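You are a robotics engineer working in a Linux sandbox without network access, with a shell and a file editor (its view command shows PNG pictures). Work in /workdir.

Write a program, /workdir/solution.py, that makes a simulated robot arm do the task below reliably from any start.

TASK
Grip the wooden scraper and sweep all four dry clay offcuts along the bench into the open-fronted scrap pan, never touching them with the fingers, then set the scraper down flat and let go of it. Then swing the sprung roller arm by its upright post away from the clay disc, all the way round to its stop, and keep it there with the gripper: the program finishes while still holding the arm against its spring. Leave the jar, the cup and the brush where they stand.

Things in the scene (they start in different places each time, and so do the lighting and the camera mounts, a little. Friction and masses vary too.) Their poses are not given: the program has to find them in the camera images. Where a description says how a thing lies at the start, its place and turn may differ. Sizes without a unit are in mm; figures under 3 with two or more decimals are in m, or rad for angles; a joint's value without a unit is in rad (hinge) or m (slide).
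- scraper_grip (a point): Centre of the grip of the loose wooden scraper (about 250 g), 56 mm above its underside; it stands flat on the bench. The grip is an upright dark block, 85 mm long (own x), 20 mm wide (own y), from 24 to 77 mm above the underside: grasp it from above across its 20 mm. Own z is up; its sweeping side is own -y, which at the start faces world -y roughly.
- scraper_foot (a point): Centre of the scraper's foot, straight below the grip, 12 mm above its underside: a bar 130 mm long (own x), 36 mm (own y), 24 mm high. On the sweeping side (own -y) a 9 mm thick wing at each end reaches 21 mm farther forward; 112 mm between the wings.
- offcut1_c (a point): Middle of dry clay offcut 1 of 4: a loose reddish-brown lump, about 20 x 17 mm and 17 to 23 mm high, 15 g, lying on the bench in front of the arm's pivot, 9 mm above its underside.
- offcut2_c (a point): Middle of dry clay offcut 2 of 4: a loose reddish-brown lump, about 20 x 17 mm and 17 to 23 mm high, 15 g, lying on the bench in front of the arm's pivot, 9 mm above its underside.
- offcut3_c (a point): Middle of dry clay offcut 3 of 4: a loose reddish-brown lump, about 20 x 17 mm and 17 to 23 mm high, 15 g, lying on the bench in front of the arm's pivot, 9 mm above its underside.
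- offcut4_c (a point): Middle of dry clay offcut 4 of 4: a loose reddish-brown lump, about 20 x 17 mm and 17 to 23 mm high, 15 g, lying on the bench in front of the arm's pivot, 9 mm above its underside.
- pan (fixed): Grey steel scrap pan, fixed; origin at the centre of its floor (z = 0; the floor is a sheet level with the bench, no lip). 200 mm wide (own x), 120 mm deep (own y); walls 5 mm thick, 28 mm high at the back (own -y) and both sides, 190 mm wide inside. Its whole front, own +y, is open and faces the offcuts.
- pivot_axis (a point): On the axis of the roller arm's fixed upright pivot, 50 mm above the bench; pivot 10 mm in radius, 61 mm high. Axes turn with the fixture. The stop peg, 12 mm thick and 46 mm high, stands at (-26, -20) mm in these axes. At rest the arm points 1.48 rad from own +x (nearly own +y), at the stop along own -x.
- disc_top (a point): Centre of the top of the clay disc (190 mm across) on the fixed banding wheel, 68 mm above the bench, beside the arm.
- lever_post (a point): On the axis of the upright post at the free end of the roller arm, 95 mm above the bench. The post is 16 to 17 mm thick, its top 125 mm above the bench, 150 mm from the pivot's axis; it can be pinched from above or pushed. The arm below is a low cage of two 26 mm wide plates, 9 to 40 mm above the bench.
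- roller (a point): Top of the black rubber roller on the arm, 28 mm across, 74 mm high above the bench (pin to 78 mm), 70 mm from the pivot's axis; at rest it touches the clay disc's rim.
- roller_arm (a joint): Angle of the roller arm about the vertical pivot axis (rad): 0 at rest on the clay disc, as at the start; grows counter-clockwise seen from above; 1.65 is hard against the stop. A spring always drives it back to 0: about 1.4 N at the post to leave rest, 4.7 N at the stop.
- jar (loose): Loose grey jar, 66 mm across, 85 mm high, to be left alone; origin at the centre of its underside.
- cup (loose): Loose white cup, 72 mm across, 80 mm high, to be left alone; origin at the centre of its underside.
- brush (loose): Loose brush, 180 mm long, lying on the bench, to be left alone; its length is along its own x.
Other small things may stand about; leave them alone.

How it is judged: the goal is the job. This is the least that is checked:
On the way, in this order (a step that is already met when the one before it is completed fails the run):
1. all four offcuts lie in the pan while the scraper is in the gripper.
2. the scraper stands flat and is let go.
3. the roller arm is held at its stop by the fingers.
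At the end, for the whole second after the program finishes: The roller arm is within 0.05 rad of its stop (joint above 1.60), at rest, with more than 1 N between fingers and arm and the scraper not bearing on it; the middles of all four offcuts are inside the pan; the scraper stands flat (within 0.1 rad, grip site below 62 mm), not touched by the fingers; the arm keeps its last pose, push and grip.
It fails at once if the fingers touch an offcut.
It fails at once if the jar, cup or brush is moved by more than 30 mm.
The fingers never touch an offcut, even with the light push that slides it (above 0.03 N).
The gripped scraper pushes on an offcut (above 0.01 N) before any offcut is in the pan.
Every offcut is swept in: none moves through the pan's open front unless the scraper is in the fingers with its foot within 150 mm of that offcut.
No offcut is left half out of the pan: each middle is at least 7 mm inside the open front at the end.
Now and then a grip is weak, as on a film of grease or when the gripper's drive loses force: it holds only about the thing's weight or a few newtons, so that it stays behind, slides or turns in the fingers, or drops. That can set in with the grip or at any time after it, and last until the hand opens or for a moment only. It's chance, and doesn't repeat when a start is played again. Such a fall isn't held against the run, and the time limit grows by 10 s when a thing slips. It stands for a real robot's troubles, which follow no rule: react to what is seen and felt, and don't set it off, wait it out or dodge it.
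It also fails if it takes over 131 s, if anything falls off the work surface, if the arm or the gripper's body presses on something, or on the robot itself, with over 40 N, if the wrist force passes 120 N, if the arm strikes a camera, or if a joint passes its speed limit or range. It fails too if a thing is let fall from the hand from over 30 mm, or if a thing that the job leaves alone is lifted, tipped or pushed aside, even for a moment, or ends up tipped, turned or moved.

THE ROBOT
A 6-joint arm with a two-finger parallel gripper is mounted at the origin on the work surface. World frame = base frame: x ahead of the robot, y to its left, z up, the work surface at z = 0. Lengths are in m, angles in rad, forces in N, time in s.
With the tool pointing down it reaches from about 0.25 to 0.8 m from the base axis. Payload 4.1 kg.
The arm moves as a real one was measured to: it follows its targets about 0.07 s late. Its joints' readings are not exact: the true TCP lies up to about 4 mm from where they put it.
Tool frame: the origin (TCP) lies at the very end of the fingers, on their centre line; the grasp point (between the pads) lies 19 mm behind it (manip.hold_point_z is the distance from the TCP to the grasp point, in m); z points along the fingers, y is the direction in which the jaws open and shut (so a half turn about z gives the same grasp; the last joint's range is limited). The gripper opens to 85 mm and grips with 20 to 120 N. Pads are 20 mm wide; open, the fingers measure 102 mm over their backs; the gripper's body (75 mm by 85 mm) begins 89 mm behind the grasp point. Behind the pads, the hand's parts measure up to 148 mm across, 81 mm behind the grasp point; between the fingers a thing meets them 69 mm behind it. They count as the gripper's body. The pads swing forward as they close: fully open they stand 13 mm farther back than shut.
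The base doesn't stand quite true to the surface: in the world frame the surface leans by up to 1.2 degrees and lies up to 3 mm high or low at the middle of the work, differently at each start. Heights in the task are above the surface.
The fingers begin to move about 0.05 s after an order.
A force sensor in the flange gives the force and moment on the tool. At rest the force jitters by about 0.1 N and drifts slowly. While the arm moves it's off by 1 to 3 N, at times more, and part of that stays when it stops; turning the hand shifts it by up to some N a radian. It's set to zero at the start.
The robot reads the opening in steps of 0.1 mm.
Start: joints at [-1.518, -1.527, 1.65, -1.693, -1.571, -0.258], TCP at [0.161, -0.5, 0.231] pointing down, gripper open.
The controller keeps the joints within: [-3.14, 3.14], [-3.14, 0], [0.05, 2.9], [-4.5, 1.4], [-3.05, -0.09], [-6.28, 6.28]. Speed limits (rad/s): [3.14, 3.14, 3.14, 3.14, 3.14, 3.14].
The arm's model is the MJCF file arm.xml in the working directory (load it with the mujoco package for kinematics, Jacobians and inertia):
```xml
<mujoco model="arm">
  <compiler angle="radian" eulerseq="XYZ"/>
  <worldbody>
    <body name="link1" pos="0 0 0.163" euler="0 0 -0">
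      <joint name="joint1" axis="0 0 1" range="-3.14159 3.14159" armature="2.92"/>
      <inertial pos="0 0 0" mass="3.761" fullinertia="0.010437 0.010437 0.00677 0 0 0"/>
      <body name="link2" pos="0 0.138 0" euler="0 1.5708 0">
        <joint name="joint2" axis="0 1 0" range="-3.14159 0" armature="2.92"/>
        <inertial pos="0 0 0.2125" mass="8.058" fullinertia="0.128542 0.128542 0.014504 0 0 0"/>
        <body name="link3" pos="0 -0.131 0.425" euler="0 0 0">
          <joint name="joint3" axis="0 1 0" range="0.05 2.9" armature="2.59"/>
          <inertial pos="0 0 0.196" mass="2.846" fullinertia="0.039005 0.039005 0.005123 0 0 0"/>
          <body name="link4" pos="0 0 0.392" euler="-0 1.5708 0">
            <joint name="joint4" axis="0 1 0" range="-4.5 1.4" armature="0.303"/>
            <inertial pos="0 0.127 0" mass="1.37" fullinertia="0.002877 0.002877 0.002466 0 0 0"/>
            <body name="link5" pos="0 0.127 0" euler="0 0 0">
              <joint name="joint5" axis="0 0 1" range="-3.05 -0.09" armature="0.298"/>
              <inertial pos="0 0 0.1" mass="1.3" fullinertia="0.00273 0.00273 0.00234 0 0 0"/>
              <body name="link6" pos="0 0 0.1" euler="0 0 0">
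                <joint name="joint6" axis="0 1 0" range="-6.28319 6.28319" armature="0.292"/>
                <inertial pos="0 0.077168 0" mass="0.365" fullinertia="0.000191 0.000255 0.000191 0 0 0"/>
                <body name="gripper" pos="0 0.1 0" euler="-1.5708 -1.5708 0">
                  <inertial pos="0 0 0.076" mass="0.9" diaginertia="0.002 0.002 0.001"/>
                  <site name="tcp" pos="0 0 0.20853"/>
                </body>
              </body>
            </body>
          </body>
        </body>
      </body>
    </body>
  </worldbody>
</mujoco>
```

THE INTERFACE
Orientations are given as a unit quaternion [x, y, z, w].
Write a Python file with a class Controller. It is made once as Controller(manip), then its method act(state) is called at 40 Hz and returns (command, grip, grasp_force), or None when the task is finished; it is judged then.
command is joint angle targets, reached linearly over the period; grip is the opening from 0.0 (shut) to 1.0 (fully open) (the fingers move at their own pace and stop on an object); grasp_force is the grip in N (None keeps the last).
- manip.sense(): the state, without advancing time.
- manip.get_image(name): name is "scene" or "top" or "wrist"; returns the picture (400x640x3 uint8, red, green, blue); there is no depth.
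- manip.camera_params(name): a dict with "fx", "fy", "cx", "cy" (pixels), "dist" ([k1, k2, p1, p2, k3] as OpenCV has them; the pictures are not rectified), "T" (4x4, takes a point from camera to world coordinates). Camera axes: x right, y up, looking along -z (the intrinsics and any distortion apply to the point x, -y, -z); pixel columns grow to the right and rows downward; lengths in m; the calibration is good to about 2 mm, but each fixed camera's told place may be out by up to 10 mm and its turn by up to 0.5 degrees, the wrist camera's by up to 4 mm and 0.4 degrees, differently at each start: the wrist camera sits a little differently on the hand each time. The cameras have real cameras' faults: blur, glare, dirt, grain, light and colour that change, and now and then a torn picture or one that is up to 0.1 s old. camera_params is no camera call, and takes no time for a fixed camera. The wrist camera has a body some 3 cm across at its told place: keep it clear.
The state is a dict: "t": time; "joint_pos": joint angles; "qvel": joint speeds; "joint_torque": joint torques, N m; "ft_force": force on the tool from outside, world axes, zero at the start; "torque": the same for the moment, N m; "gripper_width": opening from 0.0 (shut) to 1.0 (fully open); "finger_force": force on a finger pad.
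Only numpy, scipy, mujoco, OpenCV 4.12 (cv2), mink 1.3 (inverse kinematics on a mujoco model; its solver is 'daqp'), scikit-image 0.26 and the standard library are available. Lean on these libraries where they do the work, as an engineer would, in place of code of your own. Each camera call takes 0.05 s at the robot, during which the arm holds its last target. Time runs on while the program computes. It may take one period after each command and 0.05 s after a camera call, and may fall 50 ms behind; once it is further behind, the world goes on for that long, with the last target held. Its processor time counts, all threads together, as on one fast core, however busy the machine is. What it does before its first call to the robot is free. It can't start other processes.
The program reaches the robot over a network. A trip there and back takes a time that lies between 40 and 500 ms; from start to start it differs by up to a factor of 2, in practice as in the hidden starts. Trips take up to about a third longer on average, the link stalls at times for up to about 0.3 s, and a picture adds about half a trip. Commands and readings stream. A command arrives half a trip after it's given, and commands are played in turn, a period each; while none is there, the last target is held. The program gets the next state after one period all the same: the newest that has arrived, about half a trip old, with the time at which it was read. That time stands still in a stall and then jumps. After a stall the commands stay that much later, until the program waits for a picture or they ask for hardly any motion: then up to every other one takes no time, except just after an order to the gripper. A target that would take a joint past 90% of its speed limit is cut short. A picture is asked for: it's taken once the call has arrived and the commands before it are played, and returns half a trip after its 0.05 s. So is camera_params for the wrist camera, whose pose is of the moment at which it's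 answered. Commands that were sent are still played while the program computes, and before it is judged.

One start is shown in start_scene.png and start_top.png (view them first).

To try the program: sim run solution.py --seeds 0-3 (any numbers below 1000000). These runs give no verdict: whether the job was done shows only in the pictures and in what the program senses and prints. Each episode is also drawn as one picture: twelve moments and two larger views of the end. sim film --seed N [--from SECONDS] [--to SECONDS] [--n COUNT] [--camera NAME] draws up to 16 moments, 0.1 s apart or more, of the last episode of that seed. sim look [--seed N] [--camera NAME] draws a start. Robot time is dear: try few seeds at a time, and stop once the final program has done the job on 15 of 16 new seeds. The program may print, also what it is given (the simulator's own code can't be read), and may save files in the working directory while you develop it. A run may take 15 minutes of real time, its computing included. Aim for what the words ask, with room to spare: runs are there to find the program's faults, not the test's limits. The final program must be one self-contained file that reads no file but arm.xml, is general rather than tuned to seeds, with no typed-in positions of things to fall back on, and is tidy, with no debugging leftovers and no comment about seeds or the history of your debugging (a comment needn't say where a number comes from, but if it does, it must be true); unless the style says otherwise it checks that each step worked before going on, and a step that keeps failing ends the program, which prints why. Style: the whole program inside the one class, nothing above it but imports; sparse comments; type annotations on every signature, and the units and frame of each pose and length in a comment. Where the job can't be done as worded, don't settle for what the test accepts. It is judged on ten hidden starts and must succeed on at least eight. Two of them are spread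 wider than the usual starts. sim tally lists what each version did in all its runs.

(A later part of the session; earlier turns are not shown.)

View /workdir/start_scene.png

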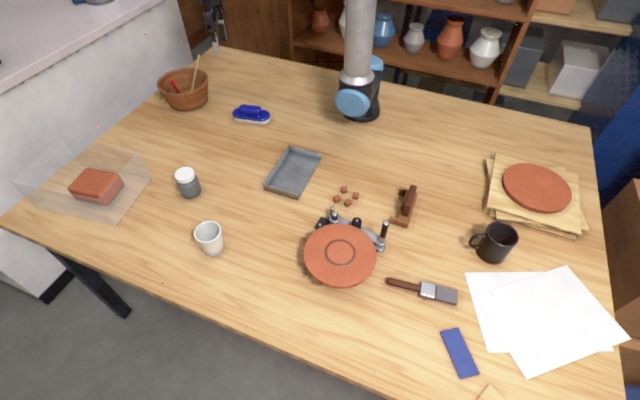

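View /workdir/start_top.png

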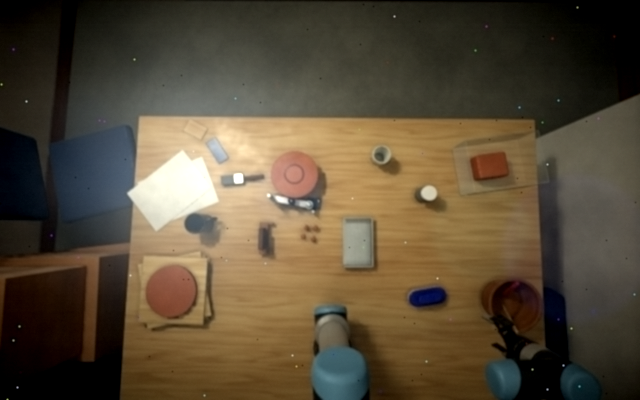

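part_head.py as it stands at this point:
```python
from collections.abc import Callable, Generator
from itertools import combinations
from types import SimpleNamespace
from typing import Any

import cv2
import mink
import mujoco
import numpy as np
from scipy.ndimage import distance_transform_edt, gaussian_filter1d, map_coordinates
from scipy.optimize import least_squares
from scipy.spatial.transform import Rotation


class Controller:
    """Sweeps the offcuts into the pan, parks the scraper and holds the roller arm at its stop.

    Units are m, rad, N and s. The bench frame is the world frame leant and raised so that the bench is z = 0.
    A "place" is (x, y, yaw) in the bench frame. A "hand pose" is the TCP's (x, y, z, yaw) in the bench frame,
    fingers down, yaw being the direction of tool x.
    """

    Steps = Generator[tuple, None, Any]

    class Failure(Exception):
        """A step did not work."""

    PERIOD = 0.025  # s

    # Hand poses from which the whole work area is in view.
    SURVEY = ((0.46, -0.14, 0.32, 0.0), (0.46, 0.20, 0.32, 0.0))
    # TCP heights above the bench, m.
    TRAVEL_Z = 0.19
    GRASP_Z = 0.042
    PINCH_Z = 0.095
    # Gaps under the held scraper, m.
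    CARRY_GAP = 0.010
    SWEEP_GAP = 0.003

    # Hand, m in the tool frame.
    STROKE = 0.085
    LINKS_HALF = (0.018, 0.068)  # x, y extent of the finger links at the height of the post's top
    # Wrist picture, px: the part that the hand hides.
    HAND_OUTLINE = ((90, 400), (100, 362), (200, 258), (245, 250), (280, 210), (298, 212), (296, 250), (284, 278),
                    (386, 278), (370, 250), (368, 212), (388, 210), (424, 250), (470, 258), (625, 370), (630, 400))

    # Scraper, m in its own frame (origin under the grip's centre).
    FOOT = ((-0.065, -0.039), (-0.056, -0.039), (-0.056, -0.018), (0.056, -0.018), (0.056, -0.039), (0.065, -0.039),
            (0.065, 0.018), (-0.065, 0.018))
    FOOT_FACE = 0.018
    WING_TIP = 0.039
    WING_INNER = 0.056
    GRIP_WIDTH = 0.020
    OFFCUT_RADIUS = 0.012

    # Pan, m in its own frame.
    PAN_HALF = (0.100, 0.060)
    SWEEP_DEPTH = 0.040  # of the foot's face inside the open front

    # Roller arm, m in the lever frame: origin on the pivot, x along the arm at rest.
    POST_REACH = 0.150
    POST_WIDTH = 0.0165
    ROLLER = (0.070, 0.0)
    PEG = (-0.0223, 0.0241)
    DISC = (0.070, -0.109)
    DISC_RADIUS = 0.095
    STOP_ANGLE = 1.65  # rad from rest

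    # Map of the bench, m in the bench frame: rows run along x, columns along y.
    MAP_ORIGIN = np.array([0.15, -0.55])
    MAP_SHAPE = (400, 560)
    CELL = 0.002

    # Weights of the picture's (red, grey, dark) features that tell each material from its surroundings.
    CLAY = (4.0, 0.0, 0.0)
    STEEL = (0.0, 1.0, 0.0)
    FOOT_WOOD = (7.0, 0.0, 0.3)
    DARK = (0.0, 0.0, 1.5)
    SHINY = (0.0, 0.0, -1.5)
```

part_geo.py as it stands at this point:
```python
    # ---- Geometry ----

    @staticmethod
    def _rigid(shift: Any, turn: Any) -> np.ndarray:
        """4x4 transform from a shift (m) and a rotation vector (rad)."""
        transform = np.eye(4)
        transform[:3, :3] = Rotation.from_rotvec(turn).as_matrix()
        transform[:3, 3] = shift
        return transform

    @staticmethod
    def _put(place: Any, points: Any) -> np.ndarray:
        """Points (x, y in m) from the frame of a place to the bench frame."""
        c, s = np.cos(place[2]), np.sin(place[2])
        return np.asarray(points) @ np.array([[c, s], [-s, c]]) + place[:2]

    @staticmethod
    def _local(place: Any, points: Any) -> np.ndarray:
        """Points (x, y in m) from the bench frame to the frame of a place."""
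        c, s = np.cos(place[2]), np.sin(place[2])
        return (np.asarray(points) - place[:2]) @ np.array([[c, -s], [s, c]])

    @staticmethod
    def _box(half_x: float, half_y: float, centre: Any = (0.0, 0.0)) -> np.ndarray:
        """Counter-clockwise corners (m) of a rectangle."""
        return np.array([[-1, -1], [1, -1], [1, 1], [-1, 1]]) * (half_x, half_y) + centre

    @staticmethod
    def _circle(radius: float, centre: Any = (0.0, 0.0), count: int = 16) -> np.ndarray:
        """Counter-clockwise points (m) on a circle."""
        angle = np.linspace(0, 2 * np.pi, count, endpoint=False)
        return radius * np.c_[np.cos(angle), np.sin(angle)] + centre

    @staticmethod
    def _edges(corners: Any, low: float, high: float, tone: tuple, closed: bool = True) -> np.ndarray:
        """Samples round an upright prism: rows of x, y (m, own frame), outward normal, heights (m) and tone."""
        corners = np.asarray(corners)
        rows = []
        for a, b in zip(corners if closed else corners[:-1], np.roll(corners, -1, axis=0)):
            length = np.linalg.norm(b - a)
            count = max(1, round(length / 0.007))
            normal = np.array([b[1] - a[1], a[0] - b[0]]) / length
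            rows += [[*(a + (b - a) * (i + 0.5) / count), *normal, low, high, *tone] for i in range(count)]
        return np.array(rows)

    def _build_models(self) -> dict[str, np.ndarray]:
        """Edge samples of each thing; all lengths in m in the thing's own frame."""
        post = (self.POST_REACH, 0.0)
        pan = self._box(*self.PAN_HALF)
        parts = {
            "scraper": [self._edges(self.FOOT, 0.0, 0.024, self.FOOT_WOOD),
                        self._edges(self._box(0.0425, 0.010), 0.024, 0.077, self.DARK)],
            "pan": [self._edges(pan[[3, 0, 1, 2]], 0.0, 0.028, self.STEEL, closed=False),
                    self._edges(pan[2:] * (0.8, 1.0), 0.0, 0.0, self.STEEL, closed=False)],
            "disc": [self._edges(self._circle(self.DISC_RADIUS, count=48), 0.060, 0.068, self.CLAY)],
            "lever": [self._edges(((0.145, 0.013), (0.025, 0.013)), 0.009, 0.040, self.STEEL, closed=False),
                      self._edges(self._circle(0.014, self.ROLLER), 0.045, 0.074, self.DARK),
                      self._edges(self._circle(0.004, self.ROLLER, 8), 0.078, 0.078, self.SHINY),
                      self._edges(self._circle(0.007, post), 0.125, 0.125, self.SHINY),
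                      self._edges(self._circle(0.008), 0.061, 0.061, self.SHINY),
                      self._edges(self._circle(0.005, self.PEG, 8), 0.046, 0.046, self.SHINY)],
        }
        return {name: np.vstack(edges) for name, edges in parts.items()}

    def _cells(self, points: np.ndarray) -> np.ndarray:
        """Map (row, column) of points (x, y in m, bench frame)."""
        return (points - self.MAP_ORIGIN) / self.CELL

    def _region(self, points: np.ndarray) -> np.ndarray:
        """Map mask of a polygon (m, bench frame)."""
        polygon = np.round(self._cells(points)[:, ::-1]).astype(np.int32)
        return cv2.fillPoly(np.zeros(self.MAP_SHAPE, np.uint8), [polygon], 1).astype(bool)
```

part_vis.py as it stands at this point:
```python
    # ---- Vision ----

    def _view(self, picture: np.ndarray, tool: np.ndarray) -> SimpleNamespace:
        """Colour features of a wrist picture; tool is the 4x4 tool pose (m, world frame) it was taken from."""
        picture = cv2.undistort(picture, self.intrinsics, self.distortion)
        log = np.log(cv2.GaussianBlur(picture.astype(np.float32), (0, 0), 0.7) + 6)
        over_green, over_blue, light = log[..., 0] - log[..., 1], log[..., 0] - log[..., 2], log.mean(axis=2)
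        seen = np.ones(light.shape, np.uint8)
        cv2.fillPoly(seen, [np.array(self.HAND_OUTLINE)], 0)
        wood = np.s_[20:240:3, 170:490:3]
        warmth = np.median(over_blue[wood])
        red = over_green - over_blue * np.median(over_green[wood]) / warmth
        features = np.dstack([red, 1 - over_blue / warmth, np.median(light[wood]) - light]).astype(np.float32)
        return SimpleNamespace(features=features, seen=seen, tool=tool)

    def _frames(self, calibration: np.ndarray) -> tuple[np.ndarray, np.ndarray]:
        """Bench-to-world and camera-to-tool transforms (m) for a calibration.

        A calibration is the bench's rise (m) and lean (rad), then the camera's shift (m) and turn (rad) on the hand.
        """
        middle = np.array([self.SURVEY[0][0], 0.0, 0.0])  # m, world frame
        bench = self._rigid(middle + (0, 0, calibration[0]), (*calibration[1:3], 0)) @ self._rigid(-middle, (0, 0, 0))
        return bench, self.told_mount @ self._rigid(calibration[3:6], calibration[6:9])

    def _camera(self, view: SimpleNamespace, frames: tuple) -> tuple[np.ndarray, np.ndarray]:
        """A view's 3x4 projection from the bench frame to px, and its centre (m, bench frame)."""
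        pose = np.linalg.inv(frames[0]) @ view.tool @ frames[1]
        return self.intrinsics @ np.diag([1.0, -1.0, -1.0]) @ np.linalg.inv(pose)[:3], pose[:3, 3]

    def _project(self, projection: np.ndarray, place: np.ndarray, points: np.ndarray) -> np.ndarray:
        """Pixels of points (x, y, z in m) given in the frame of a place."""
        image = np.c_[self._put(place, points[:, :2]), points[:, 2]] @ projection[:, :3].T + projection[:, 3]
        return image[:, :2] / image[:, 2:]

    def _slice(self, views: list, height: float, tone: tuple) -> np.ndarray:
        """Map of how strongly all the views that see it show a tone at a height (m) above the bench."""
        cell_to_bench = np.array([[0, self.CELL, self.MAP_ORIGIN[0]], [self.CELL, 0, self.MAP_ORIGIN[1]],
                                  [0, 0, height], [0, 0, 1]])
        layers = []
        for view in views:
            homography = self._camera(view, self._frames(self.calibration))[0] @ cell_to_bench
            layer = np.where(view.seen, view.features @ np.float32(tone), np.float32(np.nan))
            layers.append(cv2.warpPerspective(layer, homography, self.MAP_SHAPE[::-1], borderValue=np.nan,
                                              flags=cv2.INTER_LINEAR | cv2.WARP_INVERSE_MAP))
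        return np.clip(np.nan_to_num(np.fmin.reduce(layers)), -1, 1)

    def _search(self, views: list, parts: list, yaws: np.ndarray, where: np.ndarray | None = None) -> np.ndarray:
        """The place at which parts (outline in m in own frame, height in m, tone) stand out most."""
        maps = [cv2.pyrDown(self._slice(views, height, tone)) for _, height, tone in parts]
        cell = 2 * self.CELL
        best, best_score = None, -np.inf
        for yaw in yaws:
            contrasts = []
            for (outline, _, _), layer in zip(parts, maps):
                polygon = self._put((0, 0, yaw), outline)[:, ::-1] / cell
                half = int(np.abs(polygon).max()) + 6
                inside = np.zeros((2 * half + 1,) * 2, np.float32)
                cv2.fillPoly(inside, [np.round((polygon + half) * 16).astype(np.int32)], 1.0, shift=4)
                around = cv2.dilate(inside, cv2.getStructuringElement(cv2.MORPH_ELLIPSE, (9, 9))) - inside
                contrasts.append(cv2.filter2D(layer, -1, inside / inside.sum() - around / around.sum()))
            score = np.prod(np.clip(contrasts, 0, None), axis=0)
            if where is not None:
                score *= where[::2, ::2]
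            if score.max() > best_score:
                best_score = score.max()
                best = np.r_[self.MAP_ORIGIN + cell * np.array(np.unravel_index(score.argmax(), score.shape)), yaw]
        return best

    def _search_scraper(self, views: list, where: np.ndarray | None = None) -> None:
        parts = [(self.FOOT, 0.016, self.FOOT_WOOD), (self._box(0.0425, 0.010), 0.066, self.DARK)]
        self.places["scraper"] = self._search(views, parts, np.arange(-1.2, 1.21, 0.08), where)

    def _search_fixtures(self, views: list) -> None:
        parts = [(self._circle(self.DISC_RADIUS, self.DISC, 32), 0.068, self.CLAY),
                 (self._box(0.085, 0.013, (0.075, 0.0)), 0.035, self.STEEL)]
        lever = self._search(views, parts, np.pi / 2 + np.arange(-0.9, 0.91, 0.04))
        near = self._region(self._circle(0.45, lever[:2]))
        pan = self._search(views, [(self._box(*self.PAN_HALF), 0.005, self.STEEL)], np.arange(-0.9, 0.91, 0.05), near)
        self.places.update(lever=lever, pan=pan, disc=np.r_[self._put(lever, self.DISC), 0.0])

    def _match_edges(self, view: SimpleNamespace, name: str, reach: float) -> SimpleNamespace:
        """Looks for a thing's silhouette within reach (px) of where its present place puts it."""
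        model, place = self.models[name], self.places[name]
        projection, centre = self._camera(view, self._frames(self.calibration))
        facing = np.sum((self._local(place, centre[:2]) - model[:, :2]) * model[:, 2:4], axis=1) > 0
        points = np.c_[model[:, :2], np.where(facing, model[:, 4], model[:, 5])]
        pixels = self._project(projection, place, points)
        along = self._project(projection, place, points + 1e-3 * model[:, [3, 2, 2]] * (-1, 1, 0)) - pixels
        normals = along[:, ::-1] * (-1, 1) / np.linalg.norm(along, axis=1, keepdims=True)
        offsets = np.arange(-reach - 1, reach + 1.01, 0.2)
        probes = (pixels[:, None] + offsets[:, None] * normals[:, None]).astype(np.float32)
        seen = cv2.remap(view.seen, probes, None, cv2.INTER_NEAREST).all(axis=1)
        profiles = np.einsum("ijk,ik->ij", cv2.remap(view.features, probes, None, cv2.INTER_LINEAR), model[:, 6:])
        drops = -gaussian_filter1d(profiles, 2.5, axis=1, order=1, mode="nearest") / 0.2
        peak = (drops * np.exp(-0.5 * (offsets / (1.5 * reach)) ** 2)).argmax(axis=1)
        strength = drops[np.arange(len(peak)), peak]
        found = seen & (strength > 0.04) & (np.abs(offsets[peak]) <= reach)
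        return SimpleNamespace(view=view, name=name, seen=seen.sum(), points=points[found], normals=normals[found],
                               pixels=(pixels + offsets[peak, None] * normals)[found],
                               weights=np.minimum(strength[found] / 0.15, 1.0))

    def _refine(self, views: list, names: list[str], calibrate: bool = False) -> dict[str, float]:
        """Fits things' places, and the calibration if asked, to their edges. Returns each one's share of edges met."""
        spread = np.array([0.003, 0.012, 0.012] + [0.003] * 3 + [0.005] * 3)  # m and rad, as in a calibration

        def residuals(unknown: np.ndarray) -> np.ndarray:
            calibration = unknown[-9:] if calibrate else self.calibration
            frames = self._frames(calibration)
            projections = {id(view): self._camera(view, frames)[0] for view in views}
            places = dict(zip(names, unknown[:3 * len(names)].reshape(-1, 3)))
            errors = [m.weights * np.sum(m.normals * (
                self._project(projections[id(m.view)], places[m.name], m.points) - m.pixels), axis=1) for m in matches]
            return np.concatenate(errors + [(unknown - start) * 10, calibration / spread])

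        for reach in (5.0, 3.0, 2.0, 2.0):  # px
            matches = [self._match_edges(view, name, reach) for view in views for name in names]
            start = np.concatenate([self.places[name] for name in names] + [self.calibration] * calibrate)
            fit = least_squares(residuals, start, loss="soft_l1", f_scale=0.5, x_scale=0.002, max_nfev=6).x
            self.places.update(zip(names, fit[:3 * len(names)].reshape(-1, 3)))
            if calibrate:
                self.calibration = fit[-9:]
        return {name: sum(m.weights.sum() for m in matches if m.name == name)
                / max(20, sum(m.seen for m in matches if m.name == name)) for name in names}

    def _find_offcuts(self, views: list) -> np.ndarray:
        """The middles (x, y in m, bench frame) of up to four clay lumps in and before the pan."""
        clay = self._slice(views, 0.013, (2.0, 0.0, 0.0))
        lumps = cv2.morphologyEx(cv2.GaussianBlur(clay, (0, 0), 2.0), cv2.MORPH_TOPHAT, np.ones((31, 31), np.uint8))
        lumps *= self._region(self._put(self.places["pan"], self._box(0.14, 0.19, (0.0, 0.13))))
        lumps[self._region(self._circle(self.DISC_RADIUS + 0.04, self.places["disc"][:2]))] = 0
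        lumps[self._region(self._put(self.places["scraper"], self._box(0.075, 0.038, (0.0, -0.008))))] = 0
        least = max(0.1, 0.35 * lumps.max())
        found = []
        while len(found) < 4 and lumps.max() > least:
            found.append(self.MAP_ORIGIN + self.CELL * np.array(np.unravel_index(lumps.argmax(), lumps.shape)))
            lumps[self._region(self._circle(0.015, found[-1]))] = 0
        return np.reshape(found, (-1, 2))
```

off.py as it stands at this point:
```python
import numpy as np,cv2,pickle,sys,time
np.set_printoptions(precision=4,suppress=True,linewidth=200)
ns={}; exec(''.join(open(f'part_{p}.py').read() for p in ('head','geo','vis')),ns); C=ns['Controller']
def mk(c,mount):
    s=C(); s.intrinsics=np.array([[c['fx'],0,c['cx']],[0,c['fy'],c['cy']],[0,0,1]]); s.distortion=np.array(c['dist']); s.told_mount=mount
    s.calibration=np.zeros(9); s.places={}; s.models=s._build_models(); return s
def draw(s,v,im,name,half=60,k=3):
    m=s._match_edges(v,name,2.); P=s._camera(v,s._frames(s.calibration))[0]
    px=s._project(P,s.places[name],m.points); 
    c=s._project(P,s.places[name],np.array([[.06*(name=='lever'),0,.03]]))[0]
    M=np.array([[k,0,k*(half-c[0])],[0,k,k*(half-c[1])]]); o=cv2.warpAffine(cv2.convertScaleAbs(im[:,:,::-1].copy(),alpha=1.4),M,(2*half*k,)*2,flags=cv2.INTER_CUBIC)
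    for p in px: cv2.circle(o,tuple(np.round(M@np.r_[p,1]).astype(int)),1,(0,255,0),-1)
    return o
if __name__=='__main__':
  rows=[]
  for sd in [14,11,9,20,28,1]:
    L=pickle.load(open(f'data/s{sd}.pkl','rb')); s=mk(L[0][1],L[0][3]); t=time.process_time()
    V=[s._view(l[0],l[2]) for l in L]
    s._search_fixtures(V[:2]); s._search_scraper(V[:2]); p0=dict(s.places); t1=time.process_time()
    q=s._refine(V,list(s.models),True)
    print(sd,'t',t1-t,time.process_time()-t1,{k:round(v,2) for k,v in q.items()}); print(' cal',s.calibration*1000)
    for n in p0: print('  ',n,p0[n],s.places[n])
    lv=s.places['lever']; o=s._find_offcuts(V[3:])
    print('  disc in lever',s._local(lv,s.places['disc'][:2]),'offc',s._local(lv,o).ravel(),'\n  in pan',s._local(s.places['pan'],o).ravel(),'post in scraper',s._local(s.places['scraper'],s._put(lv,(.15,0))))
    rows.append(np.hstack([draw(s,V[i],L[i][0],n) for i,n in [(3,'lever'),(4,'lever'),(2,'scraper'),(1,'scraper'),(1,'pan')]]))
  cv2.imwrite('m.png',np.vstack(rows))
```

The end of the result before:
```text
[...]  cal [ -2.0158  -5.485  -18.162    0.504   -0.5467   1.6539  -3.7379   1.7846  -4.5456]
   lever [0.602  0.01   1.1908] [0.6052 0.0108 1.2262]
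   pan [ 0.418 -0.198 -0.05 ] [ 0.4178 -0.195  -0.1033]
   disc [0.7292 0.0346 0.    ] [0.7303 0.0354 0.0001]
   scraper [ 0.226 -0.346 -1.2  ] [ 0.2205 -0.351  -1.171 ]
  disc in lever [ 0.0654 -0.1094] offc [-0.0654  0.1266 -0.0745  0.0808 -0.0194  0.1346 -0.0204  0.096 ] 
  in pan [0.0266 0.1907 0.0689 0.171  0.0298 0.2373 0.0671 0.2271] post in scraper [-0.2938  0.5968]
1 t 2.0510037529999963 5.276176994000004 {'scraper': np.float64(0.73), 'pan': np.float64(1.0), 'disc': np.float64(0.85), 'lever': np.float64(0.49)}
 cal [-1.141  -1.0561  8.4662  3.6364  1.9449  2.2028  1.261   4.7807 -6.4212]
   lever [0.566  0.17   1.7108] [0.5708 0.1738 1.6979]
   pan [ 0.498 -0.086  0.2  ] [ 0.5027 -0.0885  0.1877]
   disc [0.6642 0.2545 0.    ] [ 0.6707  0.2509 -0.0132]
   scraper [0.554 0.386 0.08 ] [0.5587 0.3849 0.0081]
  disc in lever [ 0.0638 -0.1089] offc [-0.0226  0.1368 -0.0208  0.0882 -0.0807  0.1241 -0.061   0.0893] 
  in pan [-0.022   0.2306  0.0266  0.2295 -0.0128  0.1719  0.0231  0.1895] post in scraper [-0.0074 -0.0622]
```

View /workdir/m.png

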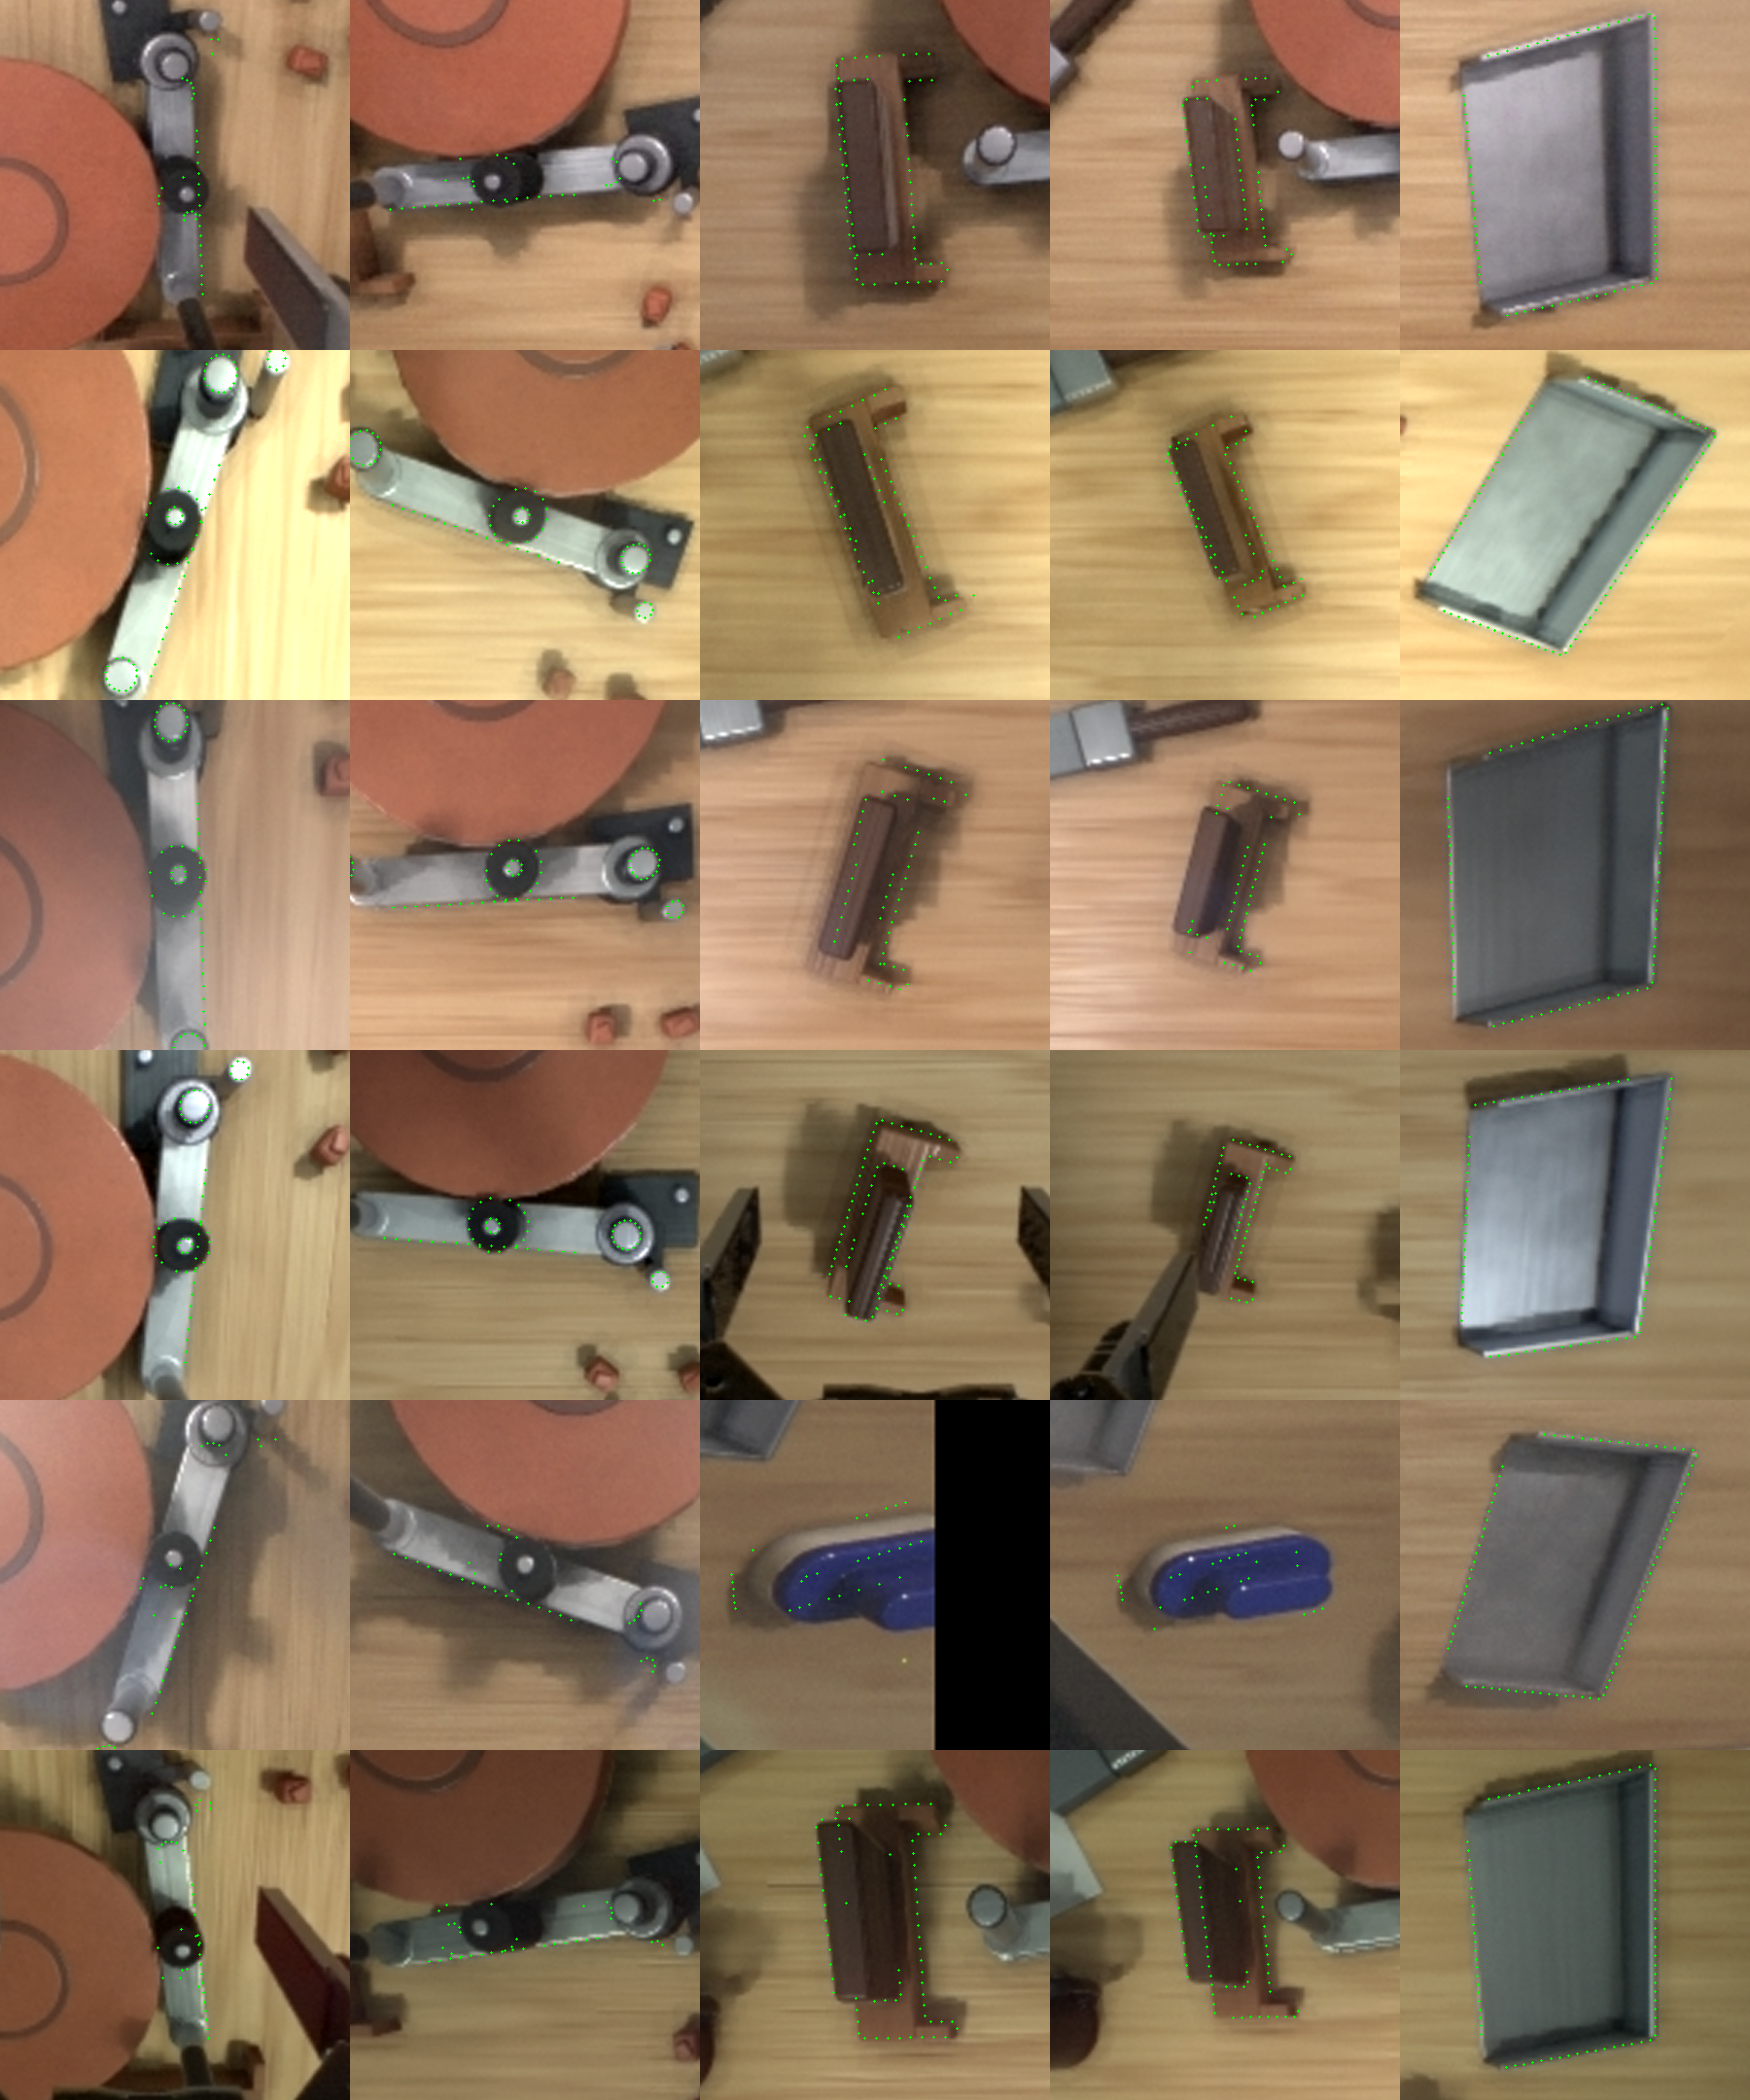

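```bash
cd /workdir; python - <<'E'
s=open('part_head.py').read()
s=s.replace("DISC = (0.070, -0.109)","DISC = (0.080, -0.1085)")
open('part_head.py','w').write(s)
s=open('part_geo.py').read()
s=s.replace("Rotation.from_rotvec(turn).as_matrix()","cv2.Rodrigues(np.array(turn, float))[0]")
open('part_geo.py','w').write(s)
s=open('part_vis.py').read()
s=s.replace("red = over_green - over_blue *","red = over_green - np.maximum(over_blue, 0) *")
a=s.index("    def _match_edges"); b=s.index("        offsets = np.arange(-reach")
s=s[:a]+'''    def _silhouette(self, view: SimpleNamespace, name: str) -> tuple[np.ndarray, np.ndarray, np.ndarray]:
        """A view's projection, a thing's silhouette points (m, own frame) and their outward normals in the picture."""
        model, place = self.models[name], self.places[name]
        projection, centre = self._camera(view, self._frames(self.calibration))
        facing = np.sum((self._local(place, centre[:2]) - model[:, :2]) * model[:, 2:4], axis=1) > 0
        points = np.c_[model[:, :2], np.where(facing, model[:, 4], model[:, 5])]
        ahead = points + 1e-3 * model[:, [3, 2, 2]] * (-1, 1, 0)
        along = self._project(projection, place, ahead) - self._project(projection, place, points)
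        return projection, points, along[:, ::-1] * (-1, 1) / np.linalg.norm(along, axis=1, keepdims=True)

    def _snap(self, views: list, name: str) -> None:
        """Moves a thing's rough place to the nearby one with the most contrast across its silhouette."""
        steps = np.arange(-0.014, 0.0141, 0.002)  # m
        shifts = np.stack(np.meshgrid(steps, steps), axis=-1).reshape(-1, 2)
        turns = np.arange(-0.15, 0.151, 0.025)  # rad
        place, tones = self.places[name], np.float32(self.models[name][:, 6:])
        score = np.zeros((len(turns), len(shifts)))
        for view in views:
            projection, points, normals = self._silhouette(view, name)
            pixels = self._project(projection, place, points)
            slopes = np.array([self._project(projection, place + d, points) - pixels for d in 1e-3 * np.eye(3)[:2]])
            moves = np.float32(np.einsum("si,ijk->sjk", shifts * 1e3, slopes))
            for i, turn in enumerate(turns):
                probes = moves + np.float32(self._project(projection, place + (0, 0, turn), points))
                inner, outer = (cv2.remap(view.features, probes + np.float32(side * normals), None, cv2.INTER_LINEAR)
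                                for side in (-1.2, 1.2))
                seen = cv2.remap(view.seen, probes, None, cv2.INTER_NEAREST)
                score[i] += np.sum(seen * np.clip(np.einsum("sjk,jk->sj", inner - outer, tones), -0.1, 0.5), axis=1)
        turn, shift = np.unravel_index(score.argmax(), score.shape)
        self.places[name] = place + (*shifts[shift], turns[turn])

    def _match_edges(self, view: SimpleNamespace, name: str, reach: float) -> SimpleNamespace:
        """Looks for a thing's silhouette within reach (px) of where its present place puts it."""
        model = self.models[name]
        projection, points, normals = self._silhouette(view, name)
        pixels = self._project(projection, self.places[name], points)
'''+s[b:]
s=s.replace("(5.0, 3.0, 2.0, 2.0)","(3.0, 2.0, 2.0)").replace("max_nfev=6","max_nfev=4")
open('part_vis.py','w').write(s)
s=open('off.py').read()
s=s.replace("    q=s._refine(V,list(s.models),True)","    s._refine(V,['pan','disc'],True)\n    for n in ('lever','scraper'): s._snap(V,n)\n    q=s._refine(V,list(s.models),True)").replace("ns={};","cv2.setNumThreads(1); ns={};")
open('off.py','w').write(s)
E
OMP_NUM_THREADS=1 OPENBLAS_NUM_THREADS=1 python off.py;  python off.py | grep ' t '
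```

View /workdir/m.png

```text
14 t 1.8407301809999999 1.0434555650000004 {'scraper': np.float64(0.59), 'pan': np.float64(0.95), 'disc': np.float64(0.91), 'lever': np.float64(0.9)}
 cal [-2.3997 -0.5745 -5.3128  0.0717  2.5201  3.2835 -2.6726  2.5868 -1.7767]
   lever [0.554  0.11   1.6308] [0.5603 0.1118 1.6587]
   pan [ 0.486 -0.13   0.25 ] [ 0.4912 -0.1256  0.2465]
   disc [0.6575 0.1964 0.    ] [ 0.6611  0.2009 -0.    ]
   scraper [0.534 0.326 0.08 ] [0.5396 0.3256 0.0792]
  disc in lever [ 0.0798 -0.1083] offc [-0.0529  0.1274  0.0002  0.1368 -0.0444  0.0865  0.0104  0.0937] 
  in pan [-0.0093  0.1814 -0.0102  0.2352  0.0324  0.1832  0.034   0.2385] post in scraper [ 0.0024 -0.0647]
11 t 1.8075235030000005 0.8114046109999995 {'scraper': np.float64(0.46), 'pan': np.float64(0.5), 'disc': np.float64(0.46), 'lever': np.float64(0.62)}
 cal [0. 0. 0. 0. 0. 0. 0. 0. 0.]
   lever [ 0.566  -0.098   1.2708] [ 0.568  -0.084   1.2458]
   pan [ 0.394 -0.27  -0.35 ] [ 0.394 -0.27  -0.35 ]
   disc [ 0.6933 -0.0536  0.    ] [ 0.6933 -0.0536  0.    ]
   scraper [0.554 0.306 0.48 ] [0.558 0.304 0.43 ]
  disc in lever [ 0.0688 -0.109 ] offc [-0.0534  0.0833 -0.2427  0.1567 -0.2579  0.1516 -0.2269  0.1536] 
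  in pan [ 0.0177  0.1789 -0.0509 -0.0122 -0.0454 -0.0272 -0.0482  0.0037] post in scraper [-0.0499 -0.2476]
9 t 1.8560739279999998 1.7633438310000003 {'scraper': np.float64(0.45), 'pan': np.float64(1.0), 'disc': np.float64(0.74), 'lever': np.float64(0.92)}
 cal [ -1.4456 -28.4934  -1.8793  -3.9536   2.3478   3.8065  -7.1162  -2.1713  -6.1709]
   lever [ 0.61   -0.078   1.6708] [ 0.6064 -0.0687  1.6137]
   pan [ 0.526 -0.298  0.2  ] [ 0.5275 -0.2889  0.264 ]
   disc [0.71   0.0124 0.    ] [ 0.7106  0.0165 -0.033 ]
   scraper [ 0.502  0.282 -0.32 ] [ 0.5065  0.2959 -0.2274]
  disc in lever [ 0.0806 -0.1078] offc [-0.0536  0.1349 -0.0432  0.0964  0.0088  0.0961  0.0025  0.1365] 
  in pan [-0.0096  0.1693  0.0302  0.171   0.0418  0.2217  0.0011  0.2244] post in scraper [ 0.1395 -0.1881]
20 t 2.1085409869999996 1.282268729 {'scraper': np.float64(0.74), 'pan': np.float64(0.88), 'disc': np.float64(0.87), 'lever': np.float64(0.93)}
 cal [ -1.7917 -11.8583  -8.5283  -0.7591  -0.0292   1.9069   3.3446  -1.3227  -4.239 ]
   lever [0.562  0.014  1.4708] [0.5678 0.013  1.4951]
   pan [ 0.446 -0.23   0.15 ] [ 0.4485 -0.225   0.1488]
   disc [0.6779 0.0828 0.    ] [ 0.6808  0.0834 -0.0023]
   scraper [ 0.358  0.27  -0.24 ] [ 0.3558  0.2679 -0.277 ]
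  disc in lever [ 0.0788 -0.1073] offc [-0.0579  0.0897 -0.0087  0.1275  0.006   0.0926 -0.0525  0.1242] 
  in pan [0.053  0.1812 0.0271 0.2377 0.0644 0.2442 0.0205 0.1941] post in scraper [ 0.2437 -0.0402]
28 t 1.9573714490000018 1.1302688520000004 {'scraper': np.float64(0.15), 'pan': np.float64(0.96), 'disc': np.float64(0.77), 'lever': np.float64(0.94)}
 cal [ -1.9022   3.1105 -15.1227   1.6862  -0.6381   1.5162  -3.6147   4.8816  -4.4772]
   lever [ 0.606  -0.022   1.3508] [ 0.6017 -0.0051  1.2462]
   pan [ 0.418 -0.198 -0.05 ] [ 0.4174 -0.1949 -0.1082]
   disc [0.7293 0.0324 0.    ] [ 0.7299  0.0357 -0.0328]
   scraper [ 0.226 -0.282  0.32 ] [ 0.2213 -0.2758  0.3259]
  disc in lever [ 0.0796 -0.1085] offc [-0.0466  0.1296 -0.0566  0.084  -0.0005  0.1367 -0.0022  0.0981] 
  in pan [0.0261 0.1908 0.0685 0.1713 0.0291 0.2374 0.0664 0.2274] post in scraper [0.5378 0.2539]
1 t 1.7608665939999995 1.1456030179999992 {'scraper': np.float64(0.75), 'pan': np.float64(1.0), 'disc': np.float64(0.86), 'lever': np.float64(0.95)}
 cal [-1.2259  2.6054  8.3698  4.8636  1.8723  2.4407  0.7639  7.1739 -4.8752]
   lever [0.566  0.162  1.6708] [0.5731 0.1581 1.705 ]
   pan [ 0.498 -0.086  0.2  ] [ 0.5026 -0.0884  0.1885]
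   disc [0.666  0.2524 0.    ] [0.6703 0.2509 0.015 ]
   scraper [0.554 0.386 0.08 ] [0.5582 0.3845 0.0083]
  disc in lever [ 0.079  -0.1088] offc [-0.0058  0.1371 -0.0043  0.0884 -0.0639  0.1248 -0.0442  0.0918] 
  in pan [-0.0218  0.2306  0.0269  0.2295 -0.0126  0.1718  0.0213  0.1898] post in scraper [-0.0058 -0.0777]
14 t 1.670346983 2.959132947 {'scraper': np.float64(0.59), 'pan': np.float64(0.95), 'disc': np.float64(0.91), 'lever': np.float64(0.9)}
11 t 1.5500506399999994 1.5187612480000006 {'scraper': np.float64(0.46), 'pan': np.float64(0.5), 'disc': np.float64(0.46), 'lever': np.float64(0.62)}
9 t 1.7829626100000002 3.5545044600000004 {'scraper': np.float64(0.45), 'pan': np.float64(1.0), 'disc': np.float64(0.74), 'lever': np.float64(0.92)}
20 t 1.5733016699999993 2.4536150140000004 {'scraper': np.float64(0.74), 'pan': np.float64(0.88), 'disc': np.float64(0.87), 'lever': np.float64(0.93)}
28 t 1.494757693999997 3.8273819949999996 {'scraper': np.float64(0.15), 'pan': np.float64(0.96), 'disc': np.float64(0.77), 'lever': np.float64(0.94)}
1 t 1.4954199739999972 4.145328057 {'scraper': np.float64(0.75), 'pan': np.float64(1.0), 'disc': np.float64(0.86), 'lever': np.float64(0.95)}
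```

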